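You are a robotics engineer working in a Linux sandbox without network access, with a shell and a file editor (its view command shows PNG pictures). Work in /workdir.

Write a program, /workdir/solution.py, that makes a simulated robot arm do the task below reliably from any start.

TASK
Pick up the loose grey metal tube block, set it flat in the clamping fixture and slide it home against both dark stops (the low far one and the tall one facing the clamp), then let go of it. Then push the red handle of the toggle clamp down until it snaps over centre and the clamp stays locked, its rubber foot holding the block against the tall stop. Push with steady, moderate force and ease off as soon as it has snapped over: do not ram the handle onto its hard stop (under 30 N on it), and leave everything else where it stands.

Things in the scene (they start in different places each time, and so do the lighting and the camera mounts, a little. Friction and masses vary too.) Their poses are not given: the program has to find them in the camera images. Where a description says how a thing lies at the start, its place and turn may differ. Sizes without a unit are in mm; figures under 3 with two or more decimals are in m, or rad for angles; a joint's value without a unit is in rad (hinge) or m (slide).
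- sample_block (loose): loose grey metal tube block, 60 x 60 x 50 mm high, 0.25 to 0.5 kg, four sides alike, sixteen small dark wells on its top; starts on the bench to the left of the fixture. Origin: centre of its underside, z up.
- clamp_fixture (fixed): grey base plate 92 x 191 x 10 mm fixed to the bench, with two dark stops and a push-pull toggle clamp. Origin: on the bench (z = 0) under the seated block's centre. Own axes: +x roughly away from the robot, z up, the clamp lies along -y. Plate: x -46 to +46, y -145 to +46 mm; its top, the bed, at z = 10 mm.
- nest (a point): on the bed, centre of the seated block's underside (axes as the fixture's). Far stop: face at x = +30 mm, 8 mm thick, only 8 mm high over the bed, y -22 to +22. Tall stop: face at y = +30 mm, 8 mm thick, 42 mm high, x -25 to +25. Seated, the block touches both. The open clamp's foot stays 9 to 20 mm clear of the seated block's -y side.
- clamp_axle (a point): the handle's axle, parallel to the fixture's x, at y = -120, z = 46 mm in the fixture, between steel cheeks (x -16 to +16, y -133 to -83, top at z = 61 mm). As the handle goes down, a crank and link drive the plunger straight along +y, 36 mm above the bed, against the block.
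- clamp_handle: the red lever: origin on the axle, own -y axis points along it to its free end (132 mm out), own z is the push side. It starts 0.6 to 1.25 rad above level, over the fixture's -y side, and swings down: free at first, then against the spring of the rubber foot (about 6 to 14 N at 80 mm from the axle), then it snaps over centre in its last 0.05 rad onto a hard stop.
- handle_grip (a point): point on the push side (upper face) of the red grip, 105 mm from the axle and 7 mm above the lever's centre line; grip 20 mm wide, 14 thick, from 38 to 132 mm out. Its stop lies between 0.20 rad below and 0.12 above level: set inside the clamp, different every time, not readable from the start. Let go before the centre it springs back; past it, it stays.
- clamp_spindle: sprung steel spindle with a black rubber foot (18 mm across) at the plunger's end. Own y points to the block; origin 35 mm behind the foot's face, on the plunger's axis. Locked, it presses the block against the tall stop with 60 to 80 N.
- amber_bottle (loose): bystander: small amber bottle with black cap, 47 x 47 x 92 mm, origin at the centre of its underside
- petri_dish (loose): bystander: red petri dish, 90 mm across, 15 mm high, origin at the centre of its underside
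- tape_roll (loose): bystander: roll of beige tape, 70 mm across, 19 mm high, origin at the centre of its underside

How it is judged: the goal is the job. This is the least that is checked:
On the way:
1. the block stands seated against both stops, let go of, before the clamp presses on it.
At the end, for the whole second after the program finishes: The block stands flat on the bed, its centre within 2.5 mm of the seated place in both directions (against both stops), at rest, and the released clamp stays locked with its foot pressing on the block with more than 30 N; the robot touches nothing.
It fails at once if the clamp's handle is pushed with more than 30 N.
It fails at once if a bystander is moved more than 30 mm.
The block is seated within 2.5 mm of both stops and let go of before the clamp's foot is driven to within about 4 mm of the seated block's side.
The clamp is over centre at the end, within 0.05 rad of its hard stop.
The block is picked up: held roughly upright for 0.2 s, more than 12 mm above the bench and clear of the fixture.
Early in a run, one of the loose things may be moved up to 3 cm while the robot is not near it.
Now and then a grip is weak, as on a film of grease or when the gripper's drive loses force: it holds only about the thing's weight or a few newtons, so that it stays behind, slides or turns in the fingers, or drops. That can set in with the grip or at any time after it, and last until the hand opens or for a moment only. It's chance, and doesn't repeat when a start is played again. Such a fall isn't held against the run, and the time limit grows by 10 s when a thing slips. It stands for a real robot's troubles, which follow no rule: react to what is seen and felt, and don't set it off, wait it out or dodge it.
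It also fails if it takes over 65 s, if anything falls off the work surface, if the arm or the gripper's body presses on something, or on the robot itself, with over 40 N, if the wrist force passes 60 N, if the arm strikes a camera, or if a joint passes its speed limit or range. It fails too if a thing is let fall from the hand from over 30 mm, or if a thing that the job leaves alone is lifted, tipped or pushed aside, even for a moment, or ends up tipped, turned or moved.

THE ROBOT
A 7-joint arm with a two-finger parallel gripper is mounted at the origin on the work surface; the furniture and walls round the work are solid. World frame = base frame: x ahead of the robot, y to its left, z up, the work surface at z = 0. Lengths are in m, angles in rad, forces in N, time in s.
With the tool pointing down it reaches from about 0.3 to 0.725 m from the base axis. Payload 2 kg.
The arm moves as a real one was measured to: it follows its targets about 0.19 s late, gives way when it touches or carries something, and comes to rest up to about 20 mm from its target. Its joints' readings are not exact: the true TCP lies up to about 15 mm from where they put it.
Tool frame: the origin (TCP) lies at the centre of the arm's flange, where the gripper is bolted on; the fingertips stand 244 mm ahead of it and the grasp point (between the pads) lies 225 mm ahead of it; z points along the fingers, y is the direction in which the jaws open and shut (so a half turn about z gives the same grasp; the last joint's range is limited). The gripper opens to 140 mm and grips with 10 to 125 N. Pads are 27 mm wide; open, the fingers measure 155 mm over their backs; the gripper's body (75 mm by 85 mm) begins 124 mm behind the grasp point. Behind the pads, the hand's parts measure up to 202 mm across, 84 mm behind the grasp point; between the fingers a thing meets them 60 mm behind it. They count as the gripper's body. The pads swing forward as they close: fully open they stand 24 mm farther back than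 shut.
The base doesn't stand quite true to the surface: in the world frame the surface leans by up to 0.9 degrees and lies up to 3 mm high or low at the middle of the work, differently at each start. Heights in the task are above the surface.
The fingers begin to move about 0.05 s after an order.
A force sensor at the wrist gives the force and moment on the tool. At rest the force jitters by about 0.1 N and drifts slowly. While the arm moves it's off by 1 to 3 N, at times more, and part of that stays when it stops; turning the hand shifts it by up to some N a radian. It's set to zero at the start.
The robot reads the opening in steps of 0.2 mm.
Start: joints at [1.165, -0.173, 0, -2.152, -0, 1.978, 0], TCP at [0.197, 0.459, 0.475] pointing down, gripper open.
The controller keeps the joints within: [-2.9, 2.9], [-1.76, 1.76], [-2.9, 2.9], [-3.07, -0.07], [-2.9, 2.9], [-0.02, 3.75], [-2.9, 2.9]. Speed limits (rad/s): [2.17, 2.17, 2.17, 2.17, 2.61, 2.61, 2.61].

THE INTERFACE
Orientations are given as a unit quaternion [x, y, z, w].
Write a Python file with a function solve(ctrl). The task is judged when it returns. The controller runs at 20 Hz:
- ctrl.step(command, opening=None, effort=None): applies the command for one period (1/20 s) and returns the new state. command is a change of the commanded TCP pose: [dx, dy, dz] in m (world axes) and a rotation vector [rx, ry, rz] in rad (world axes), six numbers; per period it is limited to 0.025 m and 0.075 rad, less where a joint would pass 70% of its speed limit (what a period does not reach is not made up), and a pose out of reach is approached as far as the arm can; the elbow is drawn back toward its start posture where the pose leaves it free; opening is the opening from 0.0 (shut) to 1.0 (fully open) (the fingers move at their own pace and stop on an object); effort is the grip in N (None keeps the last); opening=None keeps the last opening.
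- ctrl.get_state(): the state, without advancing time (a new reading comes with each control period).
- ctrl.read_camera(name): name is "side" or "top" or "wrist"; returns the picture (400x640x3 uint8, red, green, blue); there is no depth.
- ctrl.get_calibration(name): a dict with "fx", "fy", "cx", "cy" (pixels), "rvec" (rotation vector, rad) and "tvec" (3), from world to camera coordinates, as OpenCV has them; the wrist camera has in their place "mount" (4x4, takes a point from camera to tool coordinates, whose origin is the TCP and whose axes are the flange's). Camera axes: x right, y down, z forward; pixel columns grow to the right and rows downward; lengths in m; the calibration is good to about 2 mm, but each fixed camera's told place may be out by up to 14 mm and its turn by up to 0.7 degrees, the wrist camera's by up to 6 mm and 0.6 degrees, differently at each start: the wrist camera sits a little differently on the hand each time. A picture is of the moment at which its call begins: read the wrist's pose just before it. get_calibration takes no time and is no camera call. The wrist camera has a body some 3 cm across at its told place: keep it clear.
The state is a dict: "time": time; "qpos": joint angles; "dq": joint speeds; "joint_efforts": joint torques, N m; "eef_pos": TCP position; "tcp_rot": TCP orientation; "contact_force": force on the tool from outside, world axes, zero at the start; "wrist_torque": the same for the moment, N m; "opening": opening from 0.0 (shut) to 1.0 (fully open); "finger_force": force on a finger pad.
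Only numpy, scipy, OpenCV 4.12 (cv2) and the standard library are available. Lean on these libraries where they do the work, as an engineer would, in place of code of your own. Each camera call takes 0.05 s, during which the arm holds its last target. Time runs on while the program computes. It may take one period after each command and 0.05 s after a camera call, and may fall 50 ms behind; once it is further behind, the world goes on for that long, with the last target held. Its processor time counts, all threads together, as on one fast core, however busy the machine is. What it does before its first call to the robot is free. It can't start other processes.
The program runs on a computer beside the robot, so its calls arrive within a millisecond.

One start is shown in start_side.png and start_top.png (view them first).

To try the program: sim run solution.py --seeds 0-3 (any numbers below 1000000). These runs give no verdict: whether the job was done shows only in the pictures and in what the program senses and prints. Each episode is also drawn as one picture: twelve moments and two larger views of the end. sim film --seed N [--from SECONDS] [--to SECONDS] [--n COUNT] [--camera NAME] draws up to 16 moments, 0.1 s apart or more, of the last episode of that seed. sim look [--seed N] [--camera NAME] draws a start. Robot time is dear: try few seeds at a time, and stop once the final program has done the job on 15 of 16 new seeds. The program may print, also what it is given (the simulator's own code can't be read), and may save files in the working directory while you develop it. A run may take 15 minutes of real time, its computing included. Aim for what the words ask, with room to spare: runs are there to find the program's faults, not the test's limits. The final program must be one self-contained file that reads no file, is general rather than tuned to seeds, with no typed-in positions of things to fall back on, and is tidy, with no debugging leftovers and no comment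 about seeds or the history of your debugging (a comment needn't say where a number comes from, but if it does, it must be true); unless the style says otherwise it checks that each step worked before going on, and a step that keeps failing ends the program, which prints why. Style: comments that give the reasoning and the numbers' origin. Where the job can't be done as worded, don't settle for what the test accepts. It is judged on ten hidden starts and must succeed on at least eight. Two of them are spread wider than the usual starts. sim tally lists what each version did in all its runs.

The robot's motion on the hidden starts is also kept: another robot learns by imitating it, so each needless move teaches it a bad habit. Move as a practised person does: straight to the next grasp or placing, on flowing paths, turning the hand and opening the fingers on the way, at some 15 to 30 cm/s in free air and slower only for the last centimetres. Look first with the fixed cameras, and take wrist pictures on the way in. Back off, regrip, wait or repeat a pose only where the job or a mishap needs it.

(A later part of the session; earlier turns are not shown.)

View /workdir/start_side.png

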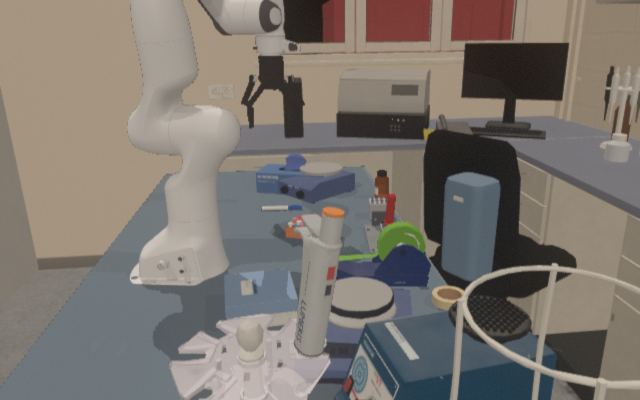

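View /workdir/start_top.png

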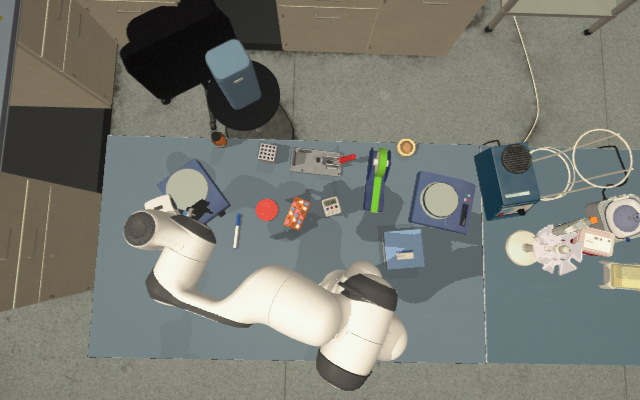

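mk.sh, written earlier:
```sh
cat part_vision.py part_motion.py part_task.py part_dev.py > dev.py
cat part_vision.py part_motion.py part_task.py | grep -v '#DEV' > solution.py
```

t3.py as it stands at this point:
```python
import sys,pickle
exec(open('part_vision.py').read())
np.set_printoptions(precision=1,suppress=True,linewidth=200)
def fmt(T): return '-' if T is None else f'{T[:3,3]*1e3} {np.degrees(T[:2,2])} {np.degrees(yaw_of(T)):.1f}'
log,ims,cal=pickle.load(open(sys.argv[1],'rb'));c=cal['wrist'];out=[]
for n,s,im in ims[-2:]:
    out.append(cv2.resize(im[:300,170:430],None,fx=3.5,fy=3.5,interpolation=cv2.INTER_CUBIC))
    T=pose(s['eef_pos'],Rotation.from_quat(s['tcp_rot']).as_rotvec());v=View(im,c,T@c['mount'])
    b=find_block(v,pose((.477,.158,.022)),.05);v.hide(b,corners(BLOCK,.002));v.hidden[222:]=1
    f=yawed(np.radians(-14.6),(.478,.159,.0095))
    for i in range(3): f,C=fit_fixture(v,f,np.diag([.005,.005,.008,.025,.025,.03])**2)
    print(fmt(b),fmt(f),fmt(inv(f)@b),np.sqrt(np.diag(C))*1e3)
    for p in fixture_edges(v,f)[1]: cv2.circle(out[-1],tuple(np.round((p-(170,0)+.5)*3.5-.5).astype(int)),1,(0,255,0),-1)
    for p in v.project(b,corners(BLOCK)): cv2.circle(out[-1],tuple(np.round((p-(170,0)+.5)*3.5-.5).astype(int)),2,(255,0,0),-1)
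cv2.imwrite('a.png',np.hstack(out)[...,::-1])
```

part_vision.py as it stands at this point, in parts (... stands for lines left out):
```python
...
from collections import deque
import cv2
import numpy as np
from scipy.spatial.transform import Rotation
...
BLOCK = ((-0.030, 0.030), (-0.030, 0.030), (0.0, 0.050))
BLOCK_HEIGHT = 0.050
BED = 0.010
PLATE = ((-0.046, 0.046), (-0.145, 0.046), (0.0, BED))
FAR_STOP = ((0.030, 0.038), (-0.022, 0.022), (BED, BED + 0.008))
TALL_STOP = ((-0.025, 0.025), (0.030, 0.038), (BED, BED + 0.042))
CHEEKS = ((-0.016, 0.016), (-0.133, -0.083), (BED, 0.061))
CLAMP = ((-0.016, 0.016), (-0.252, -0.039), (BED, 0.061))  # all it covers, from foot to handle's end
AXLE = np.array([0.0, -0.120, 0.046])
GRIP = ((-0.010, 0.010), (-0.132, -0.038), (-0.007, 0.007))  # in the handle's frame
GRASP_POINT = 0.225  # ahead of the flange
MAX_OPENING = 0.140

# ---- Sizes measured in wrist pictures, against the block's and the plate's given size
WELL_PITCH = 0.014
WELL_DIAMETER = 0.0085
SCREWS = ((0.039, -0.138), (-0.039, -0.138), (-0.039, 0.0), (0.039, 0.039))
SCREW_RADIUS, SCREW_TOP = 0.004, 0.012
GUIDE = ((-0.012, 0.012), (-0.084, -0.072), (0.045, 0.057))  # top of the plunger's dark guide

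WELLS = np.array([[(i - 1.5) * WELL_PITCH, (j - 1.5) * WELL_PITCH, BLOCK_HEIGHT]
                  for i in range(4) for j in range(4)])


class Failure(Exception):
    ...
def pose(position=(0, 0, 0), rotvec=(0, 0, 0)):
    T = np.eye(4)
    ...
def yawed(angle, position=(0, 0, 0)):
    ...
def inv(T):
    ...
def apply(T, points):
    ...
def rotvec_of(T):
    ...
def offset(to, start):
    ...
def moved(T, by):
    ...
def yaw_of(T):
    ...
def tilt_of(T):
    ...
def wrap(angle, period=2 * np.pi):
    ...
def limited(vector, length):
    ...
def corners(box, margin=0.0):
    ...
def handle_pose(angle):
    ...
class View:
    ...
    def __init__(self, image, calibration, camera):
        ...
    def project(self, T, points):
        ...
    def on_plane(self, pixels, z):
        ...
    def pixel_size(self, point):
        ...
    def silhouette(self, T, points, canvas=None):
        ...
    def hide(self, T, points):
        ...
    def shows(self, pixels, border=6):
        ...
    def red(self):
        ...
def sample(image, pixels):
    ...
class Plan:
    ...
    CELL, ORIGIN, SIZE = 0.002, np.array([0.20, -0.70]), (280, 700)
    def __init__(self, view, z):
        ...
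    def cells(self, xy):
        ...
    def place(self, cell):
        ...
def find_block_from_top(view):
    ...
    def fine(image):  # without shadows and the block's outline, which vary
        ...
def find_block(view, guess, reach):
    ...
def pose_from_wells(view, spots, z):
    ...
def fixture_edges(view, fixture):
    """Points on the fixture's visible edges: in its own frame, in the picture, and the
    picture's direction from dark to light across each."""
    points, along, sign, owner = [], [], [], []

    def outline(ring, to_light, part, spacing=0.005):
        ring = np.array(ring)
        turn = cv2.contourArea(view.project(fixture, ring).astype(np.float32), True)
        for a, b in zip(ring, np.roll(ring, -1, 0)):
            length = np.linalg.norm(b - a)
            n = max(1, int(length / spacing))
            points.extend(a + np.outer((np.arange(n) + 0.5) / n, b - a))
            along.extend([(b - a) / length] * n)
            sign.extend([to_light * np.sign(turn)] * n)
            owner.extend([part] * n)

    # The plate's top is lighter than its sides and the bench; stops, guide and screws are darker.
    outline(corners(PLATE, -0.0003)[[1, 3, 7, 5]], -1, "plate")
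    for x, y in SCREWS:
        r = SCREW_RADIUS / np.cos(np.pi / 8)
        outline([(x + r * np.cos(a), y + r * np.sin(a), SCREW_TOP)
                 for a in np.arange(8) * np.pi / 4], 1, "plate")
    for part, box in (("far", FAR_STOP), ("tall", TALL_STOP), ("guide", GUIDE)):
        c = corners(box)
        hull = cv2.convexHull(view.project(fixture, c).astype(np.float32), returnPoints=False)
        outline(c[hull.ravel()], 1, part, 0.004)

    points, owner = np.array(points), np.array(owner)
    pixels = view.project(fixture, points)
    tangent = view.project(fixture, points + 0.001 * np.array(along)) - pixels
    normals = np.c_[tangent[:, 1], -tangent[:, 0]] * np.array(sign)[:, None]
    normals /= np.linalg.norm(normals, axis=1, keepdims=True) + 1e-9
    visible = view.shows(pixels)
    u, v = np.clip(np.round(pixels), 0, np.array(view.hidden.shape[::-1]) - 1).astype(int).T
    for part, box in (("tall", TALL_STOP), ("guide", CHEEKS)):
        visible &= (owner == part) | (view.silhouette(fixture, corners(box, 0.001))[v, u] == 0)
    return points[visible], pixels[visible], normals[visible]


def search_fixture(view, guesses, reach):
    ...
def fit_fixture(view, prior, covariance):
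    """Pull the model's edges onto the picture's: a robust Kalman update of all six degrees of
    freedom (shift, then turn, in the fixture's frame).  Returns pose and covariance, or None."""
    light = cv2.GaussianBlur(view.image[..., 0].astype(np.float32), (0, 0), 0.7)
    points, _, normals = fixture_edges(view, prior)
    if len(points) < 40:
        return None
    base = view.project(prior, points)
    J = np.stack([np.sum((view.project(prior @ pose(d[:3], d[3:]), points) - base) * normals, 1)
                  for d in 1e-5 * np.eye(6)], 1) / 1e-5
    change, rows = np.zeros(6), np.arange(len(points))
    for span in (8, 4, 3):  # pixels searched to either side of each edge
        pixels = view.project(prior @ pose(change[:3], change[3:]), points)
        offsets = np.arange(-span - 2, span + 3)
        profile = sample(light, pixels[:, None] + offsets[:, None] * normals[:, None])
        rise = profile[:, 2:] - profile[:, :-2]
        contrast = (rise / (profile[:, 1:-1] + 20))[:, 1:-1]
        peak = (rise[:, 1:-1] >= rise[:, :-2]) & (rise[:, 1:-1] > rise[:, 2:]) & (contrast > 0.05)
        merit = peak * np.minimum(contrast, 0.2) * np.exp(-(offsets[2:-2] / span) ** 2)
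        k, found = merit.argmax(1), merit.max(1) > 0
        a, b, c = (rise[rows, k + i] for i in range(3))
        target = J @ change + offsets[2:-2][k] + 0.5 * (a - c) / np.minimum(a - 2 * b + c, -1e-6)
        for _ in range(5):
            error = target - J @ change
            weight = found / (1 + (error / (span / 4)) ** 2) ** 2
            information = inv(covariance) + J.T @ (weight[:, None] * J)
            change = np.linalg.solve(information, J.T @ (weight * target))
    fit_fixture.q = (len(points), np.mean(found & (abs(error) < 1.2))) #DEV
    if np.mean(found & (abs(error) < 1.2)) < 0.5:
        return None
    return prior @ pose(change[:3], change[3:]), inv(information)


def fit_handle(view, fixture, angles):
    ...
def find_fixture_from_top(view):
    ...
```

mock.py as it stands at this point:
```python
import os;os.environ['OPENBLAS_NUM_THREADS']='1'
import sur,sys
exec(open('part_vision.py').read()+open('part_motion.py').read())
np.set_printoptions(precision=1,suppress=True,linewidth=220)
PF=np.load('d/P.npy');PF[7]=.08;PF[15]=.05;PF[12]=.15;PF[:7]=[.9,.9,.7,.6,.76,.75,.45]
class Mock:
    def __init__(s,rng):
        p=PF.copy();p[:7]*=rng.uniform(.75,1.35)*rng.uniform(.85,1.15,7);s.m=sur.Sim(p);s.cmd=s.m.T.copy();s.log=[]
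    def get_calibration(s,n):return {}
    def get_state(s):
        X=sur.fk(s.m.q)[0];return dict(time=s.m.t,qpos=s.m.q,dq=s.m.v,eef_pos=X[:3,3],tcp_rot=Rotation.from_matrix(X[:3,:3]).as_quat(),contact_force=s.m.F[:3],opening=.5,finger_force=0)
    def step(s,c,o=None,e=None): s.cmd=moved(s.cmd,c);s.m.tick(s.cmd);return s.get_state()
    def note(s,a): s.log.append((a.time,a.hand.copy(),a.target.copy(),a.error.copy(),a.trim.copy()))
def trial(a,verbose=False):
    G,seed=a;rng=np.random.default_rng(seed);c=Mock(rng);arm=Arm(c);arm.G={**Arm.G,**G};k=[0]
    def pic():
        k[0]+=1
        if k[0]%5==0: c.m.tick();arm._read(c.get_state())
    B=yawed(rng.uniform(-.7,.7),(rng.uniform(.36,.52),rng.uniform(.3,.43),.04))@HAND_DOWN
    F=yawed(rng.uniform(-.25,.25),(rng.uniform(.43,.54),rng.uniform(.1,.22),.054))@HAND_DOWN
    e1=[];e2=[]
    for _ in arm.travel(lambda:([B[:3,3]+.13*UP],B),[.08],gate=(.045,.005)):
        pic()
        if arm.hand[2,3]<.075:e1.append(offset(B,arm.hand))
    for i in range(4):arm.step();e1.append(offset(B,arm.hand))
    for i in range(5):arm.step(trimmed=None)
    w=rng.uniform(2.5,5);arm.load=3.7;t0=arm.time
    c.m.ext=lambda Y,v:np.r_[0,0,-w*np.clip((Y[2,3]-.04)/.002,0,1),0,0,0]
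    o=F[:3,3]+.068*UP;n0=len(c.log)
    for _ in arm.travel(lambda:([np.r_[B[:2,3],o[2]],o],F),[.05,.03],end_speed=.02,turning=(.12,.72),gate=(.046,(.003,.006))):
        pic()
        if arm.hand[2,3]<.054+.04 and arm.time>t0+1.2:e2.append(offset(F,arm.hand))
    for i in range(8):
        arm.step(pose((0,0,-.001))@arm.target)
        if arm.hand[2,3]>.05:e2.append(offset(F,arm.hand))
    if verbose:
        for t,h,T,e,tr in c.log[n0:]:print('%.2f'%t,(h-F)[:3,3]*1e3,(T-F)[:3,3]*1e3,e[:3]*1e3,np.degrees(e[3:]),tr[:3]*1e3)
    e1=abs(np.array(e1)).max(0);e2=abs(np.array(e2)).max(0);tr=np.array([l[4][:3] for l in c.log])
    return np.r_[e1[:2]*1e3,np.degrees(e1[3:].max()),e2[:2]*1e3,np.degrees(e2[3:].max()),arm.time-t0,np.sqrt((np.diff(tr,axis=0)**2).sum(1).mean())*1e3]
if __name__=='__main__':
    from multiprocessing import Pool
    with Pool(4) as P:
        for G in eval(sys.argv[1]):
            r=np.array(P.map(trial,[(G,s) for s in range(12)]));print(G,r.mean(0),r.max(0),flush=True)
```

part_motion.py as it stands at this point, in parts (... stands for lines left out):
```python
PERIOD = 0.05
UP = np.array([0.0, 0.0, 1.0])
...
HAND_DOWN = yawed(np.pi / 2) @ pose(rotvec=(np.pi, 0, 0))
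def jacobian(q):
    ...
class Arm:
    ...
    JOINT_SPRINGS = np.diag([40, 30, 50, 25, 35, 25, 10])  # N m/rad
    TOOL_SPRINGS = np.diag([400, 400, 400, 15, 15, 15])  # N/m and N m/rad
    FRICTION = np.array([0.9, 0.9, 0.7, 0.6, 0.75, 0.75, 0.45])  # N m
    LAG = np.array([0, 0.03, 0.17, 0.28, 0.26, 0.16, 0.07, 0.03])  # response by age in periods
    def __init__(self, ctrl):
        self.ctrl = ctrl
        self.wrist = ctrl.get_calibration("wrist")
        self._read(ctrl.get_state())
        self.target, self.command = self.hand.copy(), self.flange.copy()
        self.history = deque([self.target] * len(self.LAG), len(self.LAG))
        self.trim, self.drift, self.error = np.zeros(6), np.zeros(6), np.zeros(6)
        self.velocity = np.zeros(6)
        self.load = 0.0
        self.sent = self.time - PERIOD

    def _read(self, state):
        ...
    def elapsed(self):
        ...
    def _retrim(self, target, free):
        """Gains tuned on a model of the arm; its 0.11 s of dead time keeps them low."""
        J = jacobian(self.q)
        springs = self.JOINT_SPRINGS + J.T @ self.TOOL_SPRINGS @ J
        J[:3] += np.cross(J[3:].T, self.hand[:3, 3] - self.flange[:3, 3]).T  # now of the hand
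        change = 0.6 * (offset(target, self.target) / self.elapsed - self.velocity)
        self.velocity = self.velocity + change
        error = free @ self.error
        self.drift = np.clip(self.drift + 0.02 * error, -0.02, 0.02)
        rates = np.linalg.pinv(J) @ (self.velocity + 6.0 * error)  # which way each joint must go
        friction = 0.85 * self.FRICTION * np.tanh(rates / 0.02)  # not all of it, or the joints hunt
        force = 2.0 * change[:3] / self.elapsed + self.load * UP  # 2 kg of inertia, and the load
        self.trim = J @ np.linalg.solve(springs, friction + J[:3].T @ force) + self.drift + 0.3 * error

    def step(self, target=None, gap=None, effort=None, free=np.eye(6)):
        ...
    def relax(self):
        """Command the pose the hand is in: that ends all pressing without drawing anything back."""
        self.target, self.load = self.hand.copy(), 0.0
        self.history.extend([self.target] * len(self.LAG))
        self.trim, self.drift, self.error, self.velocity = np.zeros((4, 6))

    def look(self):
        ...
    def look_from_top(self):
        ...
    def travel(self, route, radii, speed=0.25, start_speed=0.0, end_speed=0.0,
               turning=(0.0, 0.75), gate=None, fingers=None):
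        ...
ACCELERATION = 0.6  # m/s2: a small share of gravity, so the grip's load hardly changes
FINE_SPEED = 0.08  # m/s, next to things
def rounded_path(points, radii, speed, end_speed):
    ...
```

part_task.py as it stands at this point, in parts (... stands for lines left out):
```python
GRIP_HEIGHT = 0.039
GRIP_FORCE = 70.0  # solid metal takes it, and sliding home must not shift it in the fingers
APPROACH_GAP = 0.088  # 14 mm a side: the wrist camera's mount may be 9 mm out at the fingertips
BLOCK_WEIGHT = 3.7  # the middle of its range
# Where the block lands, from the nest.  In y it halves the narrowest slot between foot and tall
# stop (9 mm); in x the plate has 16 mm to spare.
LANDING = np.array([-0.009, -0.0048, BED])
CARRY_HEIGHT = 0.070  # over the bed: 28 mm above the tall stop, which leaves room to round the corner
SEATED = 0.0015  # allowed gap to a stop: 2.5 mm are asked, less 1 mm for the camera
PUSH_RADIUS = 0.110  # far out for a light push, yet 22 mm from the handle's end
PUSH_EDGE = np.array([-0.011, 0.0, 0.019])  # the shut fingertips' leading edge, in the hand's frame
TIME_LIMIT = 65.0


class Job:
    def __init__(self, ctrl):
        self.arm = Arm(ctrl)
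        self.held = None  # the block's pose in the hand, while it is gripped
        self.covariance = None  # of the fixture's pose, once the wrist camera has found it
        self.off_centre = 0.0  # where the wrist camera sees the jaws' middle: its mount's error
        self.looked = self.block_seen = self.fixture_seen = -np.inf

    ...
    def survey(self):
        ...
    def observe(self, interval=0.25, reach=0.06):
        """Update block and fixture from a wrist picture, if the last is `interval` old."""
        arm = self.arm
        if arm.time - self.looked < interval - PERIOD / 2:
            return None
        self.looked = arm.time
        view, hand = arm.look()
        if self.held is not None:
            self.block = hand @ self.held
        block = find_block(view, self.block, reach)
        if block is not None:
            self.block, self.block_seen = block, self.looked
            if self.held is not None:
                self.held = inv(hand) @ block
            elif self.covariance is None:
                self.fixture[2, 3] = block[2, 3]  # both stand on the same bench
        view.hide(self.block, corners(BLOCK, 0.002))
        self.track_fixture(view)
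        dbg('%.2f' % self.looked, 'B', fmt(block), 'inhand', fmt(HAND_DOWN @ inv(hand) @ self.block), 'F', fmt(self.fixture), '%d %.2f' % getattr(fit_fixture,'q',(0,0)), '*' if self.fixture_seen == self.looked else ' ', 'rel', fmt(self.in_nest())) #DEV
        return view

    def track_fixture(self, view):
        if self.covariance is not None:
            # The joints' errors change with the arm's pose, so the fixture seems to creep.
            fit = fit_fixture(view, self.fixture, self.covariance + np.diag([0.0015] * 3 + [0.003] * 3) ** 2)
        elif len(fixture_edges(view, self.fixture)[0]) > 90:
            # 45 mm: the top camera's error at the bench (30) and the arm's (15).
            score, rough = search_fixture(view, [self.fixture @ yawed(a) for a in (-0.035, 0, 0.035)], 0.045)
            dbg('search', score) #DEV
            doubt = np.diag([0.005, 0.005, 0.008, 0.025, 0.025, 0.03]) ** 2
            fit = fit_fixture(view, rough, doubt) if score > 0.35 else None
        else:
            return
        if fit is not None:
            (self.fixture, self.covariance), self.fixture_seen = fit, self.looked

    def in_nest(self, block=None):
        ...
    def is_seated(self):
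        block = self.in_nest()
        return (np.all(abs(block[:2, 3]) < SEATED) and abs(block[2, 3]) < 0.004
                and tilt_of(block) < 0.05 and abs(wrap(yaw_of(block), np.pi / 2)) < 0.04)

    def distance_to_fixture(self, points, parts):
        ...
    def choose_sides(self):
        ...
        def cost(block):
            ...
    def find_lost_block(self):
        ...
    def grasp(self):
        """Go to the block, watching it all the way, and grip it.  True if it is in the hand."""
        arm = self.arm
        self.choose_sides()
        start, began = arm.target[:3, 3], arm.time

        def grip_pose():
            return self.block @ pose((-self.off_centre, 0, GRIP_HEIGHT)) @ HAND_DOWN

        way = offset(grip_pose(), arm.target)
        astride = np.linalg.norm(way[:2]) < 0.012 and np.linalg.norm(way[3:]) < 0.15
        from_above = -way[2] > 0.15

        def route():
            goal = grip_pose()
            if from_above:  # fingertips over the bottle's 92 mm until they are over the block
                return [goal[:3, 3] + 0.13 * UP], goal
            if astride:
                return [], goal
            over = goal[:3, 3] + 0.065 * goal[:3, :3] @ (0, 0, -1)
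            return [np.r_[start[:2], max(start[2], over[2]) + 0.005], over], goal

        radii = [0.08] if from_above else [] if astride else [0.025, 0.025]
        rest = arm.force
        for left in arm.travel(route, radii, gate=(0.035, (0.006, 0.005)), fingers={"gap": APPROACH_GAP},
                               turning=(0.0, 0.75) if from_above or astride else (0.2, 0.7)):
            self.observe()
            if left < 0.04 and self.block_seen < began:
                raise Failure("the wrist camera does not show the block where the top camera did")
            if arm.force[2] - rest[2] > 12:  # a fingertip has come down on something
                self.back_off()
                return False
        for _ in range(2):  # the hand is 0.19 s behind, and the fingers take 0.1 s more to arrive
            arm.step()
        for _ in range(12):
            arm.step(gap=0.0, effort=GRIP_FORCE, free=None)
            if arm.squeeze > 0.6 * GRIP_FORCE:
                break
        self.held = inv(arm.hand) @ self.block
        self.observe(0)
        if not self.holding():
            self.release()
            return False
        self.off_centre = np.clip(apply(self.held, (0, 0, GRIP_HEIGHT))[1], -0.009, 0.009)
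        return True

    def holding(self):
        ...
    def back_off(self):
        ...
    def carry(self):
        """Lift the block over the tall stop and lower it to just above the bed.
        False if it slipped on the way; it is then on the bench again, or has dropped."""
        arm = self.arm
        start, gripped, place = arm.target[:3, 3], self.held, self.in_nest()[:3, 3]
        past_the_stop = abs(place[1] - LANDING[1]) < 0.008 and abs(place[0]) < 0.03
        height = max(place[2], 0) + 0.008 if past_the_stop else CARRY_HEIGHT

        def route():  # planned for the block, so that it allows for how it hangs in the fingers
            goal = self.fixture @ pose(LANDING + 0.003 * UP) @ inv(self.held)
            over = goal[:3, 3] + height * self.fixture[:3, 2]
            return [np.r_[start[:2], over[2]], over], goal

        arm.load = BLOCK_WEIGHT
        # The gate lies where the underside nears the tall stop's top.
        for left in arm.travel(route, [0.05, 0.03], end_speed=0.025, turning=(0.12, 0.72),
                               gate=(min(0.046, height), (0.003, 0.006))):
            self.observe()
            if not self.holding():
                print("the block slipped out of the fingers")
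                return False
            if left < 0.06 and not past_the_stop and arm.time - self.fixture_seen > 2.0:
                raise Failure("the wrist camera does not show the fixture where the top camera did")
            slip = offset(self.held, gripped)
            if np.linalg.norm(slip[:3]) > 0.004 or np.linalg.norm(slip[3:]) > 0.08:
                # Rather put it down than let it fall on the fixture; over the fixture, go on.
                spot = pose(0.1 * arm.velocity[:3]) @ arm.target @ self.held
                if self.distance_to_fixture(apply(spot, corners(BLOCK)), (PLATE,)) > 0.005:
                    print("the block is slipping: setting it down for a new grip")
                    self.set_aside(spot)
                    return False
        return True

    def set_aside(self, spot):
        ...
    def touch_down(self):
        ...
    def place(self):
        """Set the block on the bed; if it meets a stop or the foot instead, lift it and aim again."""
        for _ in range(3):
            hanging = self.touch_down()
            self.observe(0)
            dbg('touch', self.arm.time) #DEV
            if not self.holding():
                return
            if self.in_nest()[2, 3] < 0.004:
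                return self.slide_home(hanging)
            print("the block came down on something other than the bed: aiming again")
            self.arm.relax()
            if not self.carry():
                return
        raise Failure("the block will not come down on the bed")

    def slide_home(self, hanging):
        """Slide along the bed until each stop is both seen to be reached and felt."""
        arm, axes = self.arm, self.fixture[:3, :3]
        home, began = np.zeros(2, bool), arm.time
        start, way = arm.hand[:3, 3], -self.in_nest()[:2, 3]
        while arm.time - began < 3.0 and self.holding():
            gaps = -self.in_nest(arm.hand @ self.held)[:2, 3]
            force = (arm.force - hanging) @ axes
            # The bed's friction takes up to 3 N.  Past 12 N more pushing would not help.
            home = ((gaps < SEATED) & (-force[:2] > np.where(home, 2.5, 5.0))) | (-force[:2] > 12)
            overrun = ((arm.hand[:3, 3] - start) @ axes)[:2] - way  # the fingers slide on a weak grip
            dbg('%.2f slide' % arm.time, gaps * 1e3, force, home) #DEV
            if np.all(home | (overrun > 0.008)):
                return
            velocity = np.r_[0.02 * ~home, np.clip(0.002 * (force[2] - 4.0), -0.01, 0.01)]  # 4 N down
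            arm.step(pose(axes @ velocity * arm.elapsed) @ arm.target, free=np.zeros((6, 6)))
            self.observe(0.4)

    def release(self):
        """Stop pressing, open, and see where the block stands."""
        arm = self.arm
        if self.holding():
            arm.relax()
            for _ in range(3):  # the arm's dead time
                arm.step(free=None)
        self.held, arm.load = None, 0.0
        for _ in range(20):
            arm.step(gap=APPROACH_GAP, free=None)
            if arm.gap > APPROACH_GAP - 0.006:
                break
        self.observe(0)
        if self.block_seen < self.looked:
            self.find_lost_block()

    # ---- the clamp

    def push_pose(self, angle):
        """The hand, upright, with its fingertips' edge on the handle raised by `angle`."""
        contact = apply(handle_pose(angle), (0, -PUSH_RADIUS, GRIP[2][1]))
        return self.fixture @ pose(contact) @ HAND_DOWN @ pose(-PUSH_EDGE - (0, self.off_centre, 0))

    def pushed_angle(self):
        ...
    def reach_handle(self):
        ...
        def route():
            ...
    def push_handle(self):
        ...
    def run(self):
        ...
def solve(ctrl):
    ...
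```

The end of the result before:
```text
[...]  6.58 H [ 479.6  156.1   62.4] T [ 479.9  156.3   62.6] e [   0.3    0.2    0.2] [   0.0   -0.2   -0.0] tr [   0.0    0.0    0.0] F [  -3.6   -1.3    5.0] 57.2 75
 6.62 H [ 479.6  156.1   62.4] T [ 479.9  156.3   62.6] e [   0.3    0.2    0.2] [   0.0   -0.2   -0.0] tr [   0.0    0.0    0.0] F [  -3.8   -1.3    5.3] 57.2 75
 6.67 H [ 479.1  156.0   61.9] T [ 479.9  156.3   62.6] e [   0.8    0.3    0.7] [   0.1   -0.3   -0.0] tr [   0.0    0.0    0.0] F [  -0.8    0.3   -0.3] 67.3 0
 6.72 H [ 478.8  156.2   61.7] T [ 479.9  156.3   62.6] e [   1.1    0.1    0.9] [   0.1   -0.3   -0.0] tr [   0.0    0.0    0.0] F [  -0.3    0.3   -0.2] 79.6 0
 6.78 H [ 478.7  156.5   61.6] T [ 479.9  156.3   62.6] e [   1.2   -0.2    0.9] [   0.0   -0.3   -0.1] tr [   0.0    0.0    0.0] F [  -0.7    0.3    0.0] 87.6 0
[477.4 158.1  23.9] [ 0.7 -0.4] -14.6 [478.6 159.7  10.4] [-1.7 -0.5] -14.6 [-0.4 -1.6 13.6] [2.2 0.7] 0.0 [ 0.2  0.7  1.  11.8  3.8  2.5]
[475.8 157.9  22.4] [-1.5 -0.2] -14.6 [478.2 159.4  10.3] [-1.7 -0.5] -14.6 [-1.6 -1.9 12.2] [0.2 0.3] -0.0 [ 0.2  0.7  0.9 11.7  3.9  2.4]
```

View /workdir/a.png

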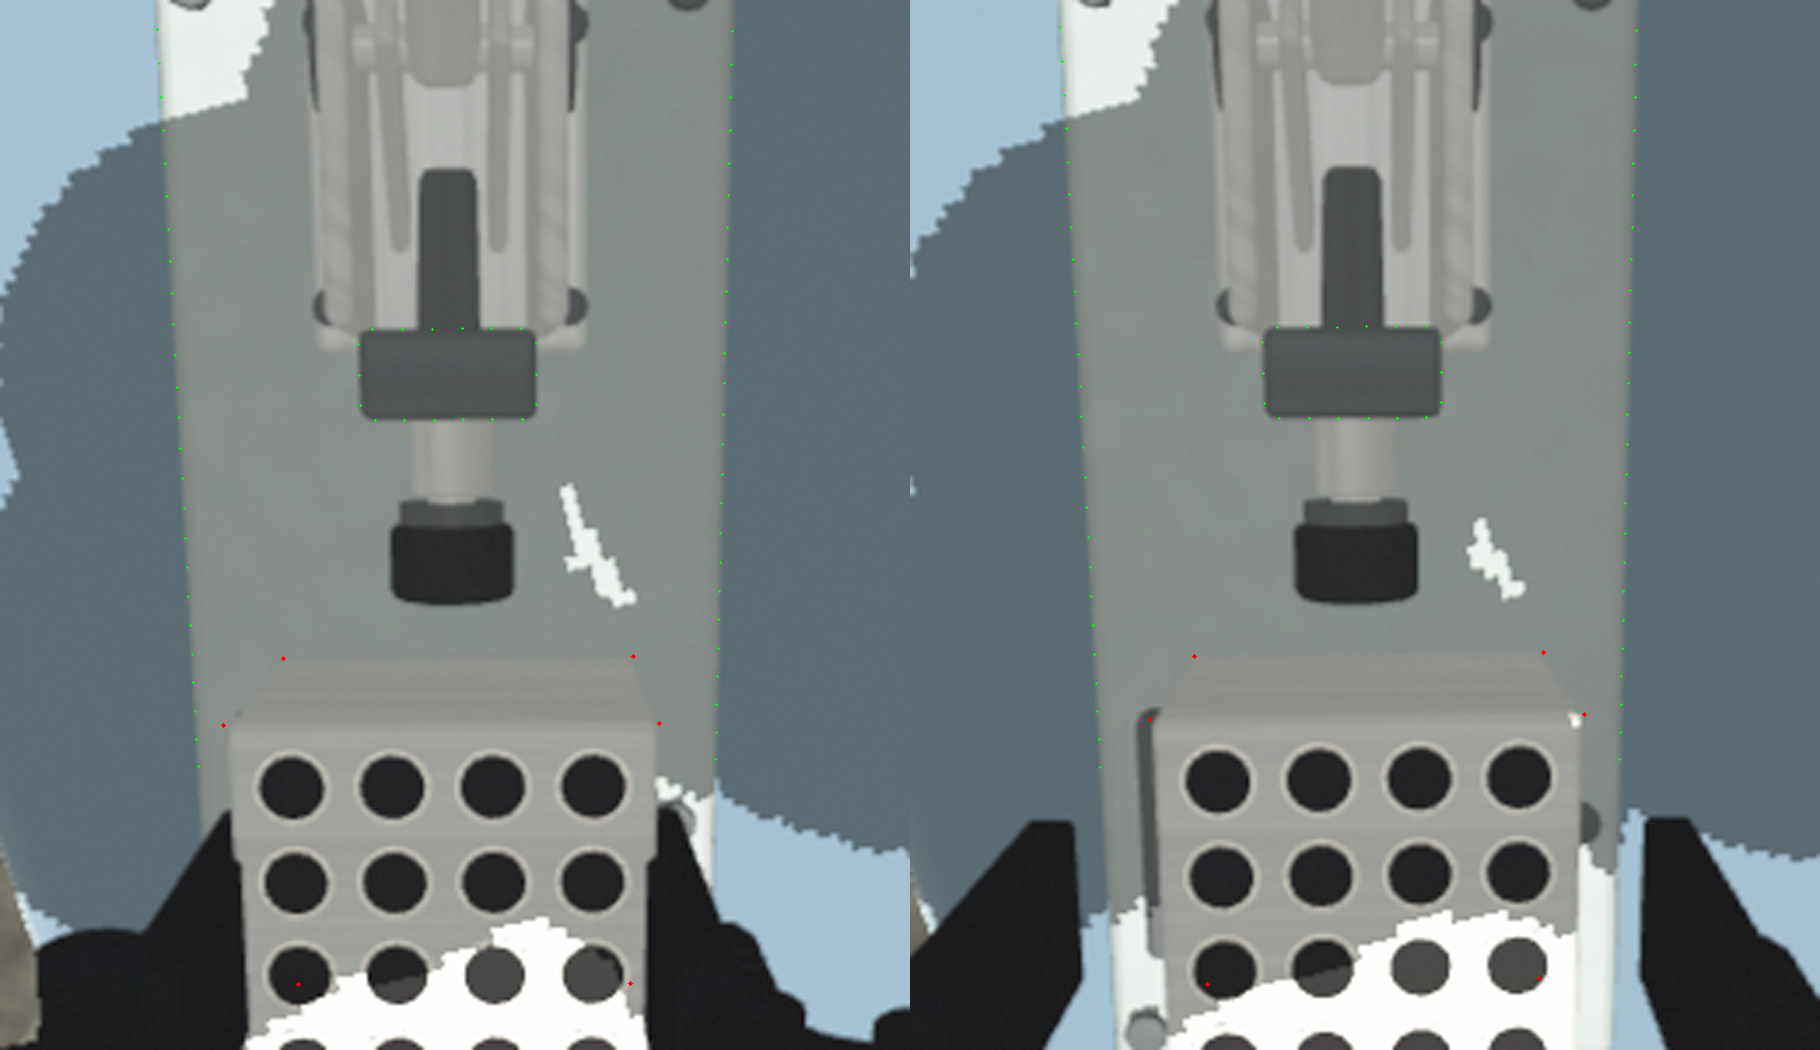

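```bash
cd /workdir; cat > t4.py <<'E'
import sys,pickle
src=open('part_vision.py').read().replace("    fit_fixture.q =","    fit_fixture.dbg=(points,normals,error,found)\n    fit_fixture.q =")
exec(src)
np.set_printoptions(precision=2,suppress=True,linewidth=200)
def fmt(T): return '-' if T is None else f'{T[:3,3]*1e3} {np.degrees(T[:2,2])} {np.degrees(yaw_of(T)):.1f}'
log,ims,c=pickle.load(open('d/p1.pkl','rb'))
for k in (5,6,7,8,9,10):
    s,im=ims[k];T=pose(s['eef_pos'],Rotation.from_quat(s['tcp_rot']).as_rotvec());v=View(im,c,T@c['mount'])
    v.hidden[:]=cv2.dilate((im.max(2)<38).astype(np.uint8),np.ones((9,9)));v.hidden[:200]=0
    f=pose((.4785,.158,.0105),np.radians([.4,-1.5,0]))@yawed(np.radians(-14.7))
    for i in range(3): f,C=fit_fixture(v,f,np.diag([.005,.005,.008,.0001,.0001,.03])**2)
    P,N,e,ok=fit_fixture.dbg;px=v.pixel_size(f[:3,3])*1e3
    print(k,fmt(f),fmt(find_block(v,pose((.43,.29,.01)),.05)))
    parts={'plate':(abs(P[:,2]-.01)<1e-6)&((abs(P[:,0])>.045)|(P[:,1]>.045)|(P[:,1]<-.144)),'guide':(P[:,1]<-.06)&(P[:,2]>.04),'far':(P[:,0]>.029)&(P[:,0]<.0385)&(abs(P[:,1])<.023),'tall':(abs(P[:,0])<.0255)&(P[:,1]>.029)&(P[:,1]<.039)}
    for i,S in enumerate(SCREWS): parts['s%d'%i]=(abs(P[:,2]-SCREW_TOP)<1e-6)&(np.linalg.norm(P[:,:2]-S,axis=1)<.005)
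    for n,m in parts.items():
        o=[]
        for nm,d in (('+x',(-1,0)),('-x',(1,0)),('+y',(0,1)),('-y',(0,-1))):
            mm=m&ok&(N@d>.6)
            if mm.any(): o.append('%s %5.2f'%(nm,np.median(e[mm])*px))
        if o: print('    ',n,*o)
E
python3 t4.py
```

```text
5 [478.63 158.6   13.03] [-1.5 -0.4] -15.0 [432.94 292.44  14.54] [-1.42 -0.49] -19.8
     plate +x -0.04 -x  0.29 -y  0.19
     far +x  0.20 -x -1.50 +y -0.25 -y -0.72
     tall +x  0.45 -x -1.14 +y  0.20 -y -0.02
     s2 +x  1.38 -x -1.73 +y -0.48 -y -0.30
     s3 +x  0.58 -x -1.16 +y -0.86 -y  1.52
6 [477.02 159.74  12.95] [-1.5 -0.4] -14.9 [434.07 276.63  13.69] [-1.55 -0.65] -19.7
     plate +x -0.05 -x  0.15 -y  0.16
     far +x  0.21 -x -1.96 +y -0.08 -y -0.76
     tall +x  0.29 -x -1.44 +y  0.09 -y -0.10
     s2 +x  1.70 -x -1.86 +y -0.44 -y -0.44
     s3 +x  0.62 -x -1.39 +y -0.87
7 [480.37 156.97   9.83] [-1.5 -0.4] -14.8 -
     plate +x -0.05 -x  0.03 +y -1.01 -y  0.85
     guide +x -0.23 -x  1.22 +y  0.13 -y -0.36
     far +x -0.08 -x -0.13 +y -0.59 -y -0.41
     tall +x -0.82 -x -0.11 +y -0.07 -y -0.62
     s0 +x  0.73 -x -0.91 +y -0.29 -y  0.03
     s1 +x  0.78 -x -0.87 +y -0.29 -y  0.04
     s2 +x  0.72 -x -0.74 +y -0.42 -y  0.65
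     s3 +x  0.06 -x -0.67 +y -1.16 -y  1.49
8 [479.14 157.92  10.11] [-1.5 -0.4] -14.7 -
     plate +x -0.05 -x -0.02 +y -0.71 -y  0.97
     guide +x -0.19 -x  0.29 +y  0.73 -y -0.60
     far +x -0.05 -x -0.51 -y -0.54
     tall +x -0.80 -x -0.07 +y -0.20 -y -0.90
     s0 +x  0.84 -x -0.75 +y  0.14 -y  0.46
     s1 +x  0.82 -x -0.90 +y -0.11 -y  0.04
     s2 +x  0.69 -x -0.73 +y -0.27 -y  0.19
9 [479.01 158.56  10.67] [-1.5 -0.4] -14.6 -
     plate +x  0.05 -x  0.04 +y -1.00 -y  1.59
     guide +x -0.17 -x  0.29 +y  0.12 -y -0.07
     far +x -0.11 -x -0.51 -y -0.06
     tall +x -0.53 -x -0.13 +y -0.97 -y -0.36
     s0 +x  0.82 -x -0.74 +y -0.20 -y  0.80
     s1 +x  0.92 -x -0.93 +y -0.44 -y  0.33
     s2 +x  0.44 -x -0.93 +y -0.54 -y  0.65
10 [481.42 155.06   9.99] [-1.5 -0.4] -15.0 -
     plate +x  0.16 -x  0.07 +y -0.41 -y  0.58
     guide +x -0.32 -x  0.64 +y  1.20 -y -1.08
     far +x -0.06 -x  0.04 +y -0.24 -y -0.64
     tall +x -1.04 -x -0.06 +y  0.86 -y -0.97
     s0 +x  0.51 -x -0.87 +y  0.29 -y -0.57
     s1 +x  0.81 -x -0.87 +y  0.15 -y -0.58
     s2 +x  0.61 -x -0.86 +y -0.09 -y  0.24
     s3 +x -0.05 -x -0.51 +y -0.86 -y  1.35
```

```bash
cd /workdir; sed 's/^exec(src)/exec(src.replace("view.image[..., 0].astype(np.float32), (0, 0), 0.7","view.image[..., CH].astype(np.float32), (0, 0), 0.7"));CH=int(sys.argv[1])/; s/(5,6,7,8,9,10)/(6,7,9)/' t4.py > t5.py; python3 t5.py 1; python3 t5.py 2; python3 -c "
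import pickle,numpy as np
np.set_printoptions(linewidth=250)
log,ims,c=pickle.load(open('d/p1.pkl','rb'));im=ims[9][1]
print(im[100,212:228].T);print(im[100,352:368].T);print(im[0:14,340].T);print(im[280:294,335].T);print(im[17,340:358].T)"
```

```text
6 [477.41 159.57  11.87] [-1.5 -0.4] -14.8 [434.07 276.63  13.69] [-1.55 -0.65] -19.7
     plate +x -0.06 -x  0.16 -y  0.30
     far +x  0.27 -x -2.01 +y -0.10 -y -0.62
     tall +x  0.39 -x -1.27 +y  0.10 -y -0.11
     s2 +x  1.50 -x -1.65 +y -0.38 -y -0.24
     s3 +x  0.75 -x -1.44 +y -0.88
7 [480.46 156.97   8.97] [-1.5 -0.4] -14.9 -
     plate +x -0.01 -x  0.08 +y -1.16 -y  0.65
     guide +x -0.18 -x  1.10 +y  0.12 -y -0.27
     far +x -0.05 -x -0.15 +y -0.37 -y -0.51
     tall +x -0.93 -x -0.03 +y  0.01 -y -0.82
     s0 +x  0.92 -x -1.04 +y -0.46 -y  0.23
     s1 +x  0.72 -x -0.82 +y -0.50 -y  0.28
     s2 +x  0.56 -x -0.63 +y -0.32 -y  0.57
     s3 +x  0.16 -x -0.69 +y -0.90 -y  1.31
9 [479.05 158.15   9.57] [-1.5 -0.4] -14.7 -
     plate +x -0.02 -x -0.02 +y -0.78 -y  0.83
     guide +x -0.19 -x  0.40 +y  0.62 -y -0.51
     far +x -0.04 -x -0.59 -y -0.62
     tall +x -0.79 -x -0.05 +y -0.11 -y -1.03
     s0 +x  1.00 -x -0.88 +y -0.09 -y  0.59
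     s1 +x  0.78 -x -0.76 +y -0.24 -y  0.24
     s2 +x  0.72 -x -0.91 +y -0.21 -y  0.16
6 [478.71 159.08   9.48] [-1.5 -0.4] -14.8 [434.07 276.63  13.69] [-1.55 -0.65] -19.7
     plate +x -0.29 -x  0.86 -y  0.49
     far +x  0.01 -x -1.54 +y -0.23 -y -0.09
     tall +x  0.06 -x -0.42 +y  0.21 -y -0.15
     s2 +x  0.66 -x -0.64 +y -0.24 -y  0.20
     s3 +x  0.71 -x -1.14 +y -0.67
7 [480.48 156.89   8.57] [-1.5 -0.4] -14.8 -
     plate +x  0.15 -x  0.60 +y -0.86 -y  0.80
     guide +x -0.35 -x  1.10 +y  0.21 -y -0.32
     far +x -0.00 -x -0.15 +y -0.21 -y -0.56
     tall +x -0.87 -x -0.08 +y  0.17 -y -0.98
     s0 +x  0.69 -x -0.81 +y -0.51 -y  0.35
     s1 +x  0.39 -x -0.53 +y -0.36 -y  0.26
     s2 +x  0.58 -x -0.54 +y -0.07 -y  0.41
     s3 +x  0.31 -x -0.72 +y -0.75 -y  1.22
9 [479.23 158.49   8.51] [-1.5 -0.4] -14.6 -
     plate +x  0.06 -x  0.09 +y -1.41 -y  1.03
     guide +x -0.14 -x  0.59 +y  0.23 -y -0.00
     far +x  0.07 -x -0.68 -y -0.45
     tall +x -0.70 -x  0.04 +y -0.04 -y -1.10
     s0 +x  1.06 -x -0.90 +y -0.67 -y  1.28
     s1 +x  0.46 -x -0.48 +y -0.79 -y  0.87
     s2 +x  0.63 -x -0.72 +y -0.16 -y  0.21
[[ 87  86  87  87  86  87  86  88 107 119 123 127 128 129 128 129]
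 [103 101 102 102 102 103 102 104 116 126 130 133 135 135 135 136]
 [109 109 110 110 109 110 109 110 115 122 126 131 133 133 133 133]]
[[127 127 128 127 125 121 113  96  86  86  87  87  87  87  87  85]
 [134 135 135 133 131 127 119 107 103 102 103 102 102 103 103 102]
 [131 132 132 129 127 123 117 111 109 109 109 109 109 110 110 109]]
[[ 87  86  87  86  87  90 113 122 124 126 127 127 127 127]
 [103 101 102 102 102 105 121 127 130 134 135 134 134 133]
 [110 109 110 108 110 110 119 124 126 130 132 131 132 131]]
[[230 230 230 231 231 224 197 169 160 160 158 157 156 156]
 [236 236 236 236 236 229 210 190 184 184 183 184 184 184]
 [232 232 232 233 232 225 210 200 198 198 198 199 199 199]]
[[126 127 101  77  79  79  78  77  79  78  76  75  74  73  83 115 127 125]
 [133 133 107  80  82  84  83  81  79  80  81  79  78  75  86 120 134 131]
 [128 129 104  80  83  85  83  82  83  83  82  79  77  75  86 117 129 127]]
```

```bash
cd /workdir; cat > ed.py <<'E'
def sub(f,*pairs):
    s=open(f).read()
    for a,b in zip(pairs[::2],pairs[1::2]):
        assert s.count(a)==1,(s.count(a),a)
        s=s.replace(a,b)
    open(f,'w').write(s)
def between(f,a,b,new):
    s=open(f).read();i=s.index(a);j=s.index(b,i);open(f,'w').write(s[:i]+new+s[j:])
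E
python3 - <<'E'
from ed import *
sub('part_vision.py',
"SCREWS = ((0.039, -0.138), (-0.039, -0.138), (-0.039, 0.0), (0.039, 0.039))","SCREWS = ((0.0397, -0.138), (-0.0383, -0.138), (-0.0383, 0.0), (0.0394, 0.038))",
"0.004, 0.012","0.004, 0.013",
"        c = corners(box)\n","        c = corners(box, -0.0003)  # their edges are rounded\n",
'''a robust Kalman update of all six degrees of
    freedom (shift, then turn, in the fixture's frame).  Returns pose and covariance, or None."""''','''a robust Kalman update of x, y, z and yaw in
    the fixture's frame.  Returns pose and covariance, or None."""''',
"prior @ pose(d[:3], d[3:]), points) - base) * normals, 1)\n                  for d in 1e-5 * np.eye(6)]","prior @ yawed(d[3], d[:3]), points) - base) * normals, 1)\n                  for d in 1e-5 * np.eye(4)]",
"np.zeros(6), np.arange","np.zeros(4), np.arange",
"view.project(prior @ pose(change[:3], change[3:]), points)","view.project(prior @ yawed(change[3], change[:3]), points)",
"return prior @ pose(change[:3], change[3:]), inv","return prior @ yawed(change[3], change[:3]), inv")
sub('part_motion.py',
"        self.load = 0.0\n","        self.press = np.zeros(3)  # the force that the fingertips are to exert, or to bear\n",
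'''        force = 2.0 * change[:3] / self.elapsed + self.load * UP  # 2 kg of inertia, and the load
        self.trim = J @ np.linalg.solve(springs, friction + J[:3].T @ force) + self.drift + 0.3 * error''',
'''        force = self.press + 2.0 * change[:3] / self.elapsed  # 2 kg: part of the arm's inertia
        wrench = np.r_[force, np.cross(0.03 * self.hand[:3, 2], self.press)]  # contacts are 3 cm ahead
        self.trim = J @ np.linalg.solve(springs, friction + J.T @ wrench) + self.drift + 0.3 * error''',
"self.target, self.load = self.hand.copy(), 0.0","self.target, self.press = self.hand.copy(), np.zeros(3)")
sub('part_task.py',
'''            elif self.covariance is None:
                self.fixture[2, 3] = block[2, 3]  # both stand on the same bench
''','''            elif not self.touched:
                self.level_fixture(block)
''',
"        self.off_centre = 0.0 ","        self.touched = False  # until then the block is sure to stand flat on the bench\n        self.off_centre = 0.0 ",
"    def track_fixture(self, view):",'''    def level_fixture(self, block):
        """Both stand on the same bench, and the wells give its slope better than the edges do."""
        self.fixture = moved(self.fixture, np.r_[0, 0, 0, 0.5 * np.cross(self.fixture[:3, 2], block[:3, 2])])
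        if self.covariance is None:
            self.fixture = self.fixture @ pose((inv(self.fixture) @ block)[2, 3] * UP)

    def track_fixture(self, view):''',
"np.diag([0.0015] * 3 + [0.003] * 3)","np.diag([0.0015, 0.0015, 0.0015, 0.003])",
"0.008, 0.025, 0.025, 0.03]","0.008, 0.03]",
"        self.held = inv(arm.hand) @ self.block\n","        self.held, self.touched = inv(arm.hand) @ self.block, True\n",
"arm.load = BLOCK_WEIGHT","arm.press = BLOCK_WEIGHT * UP",
"self.in_nest()[2, 3] < 0.004:","self.in_nest()[2, 3] < 0.0055:",
"SEATED = 0.0015","SEATED = 0.002",
"abs(block[2, 3]) < 0.004","abs(block[2, 3]) < 0.0055",
)
between('part_task.py',"    def slide_home","        self.observe(0)\n        if self.block_seen < self.looked",'''    def slide_home(self, hanging):
        """Slide along the bed until each stop is both seen to be reached and felt.

        The target goes no further than the seat.  The push is ordered as a force, because a
        target beyond the stops would bend the soft wrist and tip the block.
        """
        arm, axes = self.arm, self.fixture[:3, :3]
        arm.relax()
        free = np.diag([0, 0, 0, 1, 1, 1])
        home, push, gone, began = np.zeros(2, bool), np.zeros(2), np.zeros(2), arm.time
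        start, way = self.fixture @ pose((*self.in_nest()[:2, 3], (inv(self.fixture) @ self.block)[2, 3])), -self.in_nest()[:2, 3]
        start, first = start @ inv(self.held), arm.hand[:3, 3]
        while arm.time - began < 2.5 and self.holding():
            gaps = -self.in_nest(arm.hand @ self.held)[:2, 3]
            felt = -((arm.force - hanging) @ axes)[:2]
            # The bed's friction takes up to 3 N.  Past 10 N more pushing would not help.
            home = ((gaps < SEATED) & (felt > np.where(home, 2.0, 4.0))) | (felt > 10)
            overrun = ((arm.hand[:3, 3] - first) @ axes)[:2] - way  # the fingers slide on a weak grip
            dbg('%.2f slide' % arm.time, gaps * 1e3, felt, (arm.force - hanging)[2].round(1), push, home) #DEV
            if np.all(home | (overrun > 0.008)):
                return
            gone = np.minimum(gone + 0.02 * arm.elapsed, np.maximum(way, 0))
            push = np.minimum(push + 8.0 * arm.elapsed * ~home, 14.0)
            arm.press = axes @ (*push, -1.0)
            arm.step(pose(axes @ (*gone, 0)) @ start, free=free)
            self.observe(0.4)

    def release(self):
        """Open while still leaning lightly on the stops, and see where the block stands."""
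        arm = self.arm
        self.held = None
        arm.relax()
        for _ in range(20):
            arm.step(gap=APPROACH_GAP, free=None)
            if arm.gap > APPROACH_GAP - 0.006:
                break
''')
sub('part_task.py',"Open while still leaning lightly on the stops, and see where the block stands.","Open, and see where the block stands.  The fingers answer before the arm does, so the\n        block is held to the stops until it is let go.")
E
sh mk.sh; sim run dev.py --seeds 0; cat d/run_2_*.txt | tail -n +24
```

```text
seed 0: ran (8.92 s, 0.22 s of it while the program computed)
  peaks (forces smoothed over 0.04 s; joint_speed as a share of its limit): {'wrist_N': 9.81, 'joint_speed': 0.26}
  printed:
    d/run_2_7630 end 7.62
seed 0 drawn, picture: /workdir/pics/film_5_0.png
1 run
4.72 B [466.2 157.7  46.1] [-1.5 -0.6] -14.7 inhand [ -2.    1.3 -39. ] [-0.3 -0.1] 0.2 F [478.6 159.5  10.3] [-1.6 -0.5] -14.7 84 0.95 * rel [-10.7  -4.4  26.1] [ 0.1 -0.1] -0.0
5.17 B [468.1 157.3  22.6] [-1.4 -0.2] -14.6 inhand [ -2.1   0.9 -38.6] [-0.2  0.2] 0.3 F [478.1 159.8  10. ] [-1.6 -0.5] -14.7 86 0.94 * rel [-8.7 -4.8  2.9] [0.  0.4] 0.1
touch 5.2167
5.22 slide [8.6 4.5] [0.8 0.8] 5.1 [0. 0.] [False False]
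5.27 slide [8.5 4.4] [1.1 0.7] 5.6 [0.8 0.8] [False False]
5.32 slide [8.3 4.3] [1.  0.8] 5.3 [1.2 1.2] [False False]
5.37 slide [8.3 4.1] [0.4 1. ] 5.9 [1.6 1.6] [False False]
5.42 slide [8.1 3.8] [1.  1.2] 5.3 [2. 2.] [False False]
5.47 slide [7.8 3.2] [1.1 1.2] 5.2 [2.4 2.4] [False False]
5.52 slide [7.1 2.1] [1.3 1.2] 5.3 [2.8 2.8] [False False]
5.57 B [471.5 160.   22.7] [-1.4 -0.2] -14.6 inhand [ -2.1   0.7 -38.6] [-0.1  0.4] 0.2 F [478.  159.7  10.1] [-1.6 -0.5] -14.7 82 0.94 * rel [-6.1 -1.2  2.8] [0.  0.3] 0.1
5.62 slide [4.9 1. ] [1.7 1.6] 4.7 [3.2 3.2] [False False]
5.67 slide [3.4 1. ] [1.4 2.4] 5.8 [4. 4.] [False False]
5.72 slide [1.8 0.9] [1.  2.6] 4.6 [4.4 4.4] [False False]
5.77 slide [0.2 0.9] [1.1 3. ] 4.5 [4.8 4.8] [False False]
5.82 slide [-0.1  0.8] [5.2 4.7] 7.4 [5.2 5.2] [ True  True]
6.02 B [477.  158.6  22.5] [-1.6 -0.3] -14.4 inhand [ -2.6  -1.2 -38.8] [-0.1  0.5] 0.6 F [477.9 159.6  10.1] [-1.6 -0.5] -14.6 91 0.88 * rel [-0.4 -0.9  2.5] [-0.1  0.2] 0.2
6.27 B [476.9 158.6  22.7] [-1.4 -0.3] -14.3 inhand [ -2.1  -0.6 -39.4] [-0.1  0.5] 0.7 F [477.9 159.5  10.2] [-1.6 -0.5] -14.6 90 0.90 * rel [-0.5 -1.   2.5] [0.1 0.2] 0.2
handle 0.6350000000000005 0.0
6.52 B [477.6 157.8  22.8] [-1.5 -0.2] -14.4 inhand [ -1.1  -1.5 -65.2] [-0.8  0.5] 0.3 F [478.5 159.   10.2] [-1.6 -0.5] -14.6 102 0.89 * rel [-0.4 -1.1  2.7] [-0.1  0.3] 0.2
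handle 0.6350000000000005 0.0
6.77 B [478.8 156.2  23.4] [-1.7 -0.2] -14.7 inhand [  -2.2   12.8 -123.3] [-0.8  0.3] 0.2 F [479.5 157.4  10.3] [-1.6 -0.5] -14.6 139 0.88 * rel [-0.1 -1.1  3.1] [-0.2  0.3] -0.0
handle 0.7750000000000004 0.8342059336823735
7.02 B - inhand [  -8.2   60.9 -156.7] [-0.3  0.4] 0.4 F [480.2 156.3   9.9] [-1.6 -0.5] -14.6 98 0.79 * rel [-1.  -0.2  3.6] [-0.2  0.3] -0.0
handle 0.7750000000000002 0.927346429685064
7.27 B - inhand [  -5.   117.6 -155. ] [-0.7  0.5] 0.4 F [480.7 155.6   8.8] [-1.6 -0.5] -14.7 56 0.77 * rel [-1.7  0.4  4.6] [-0.2  0.3] -0.0
handle 0.8150000000000002 0.8923684210526316
7.52 B - inhand [  -2.6  148.  -151.3] [-0.6  0.7] 0.3 F [480.8 155.3   7.9] [-1.6 -0.5] -14.8 43 0.88 * rel [-1.8  0.7  5.6] [-0.2  0.3] 0.1
handle 0.8150000000000001 0.9125664893617021
```

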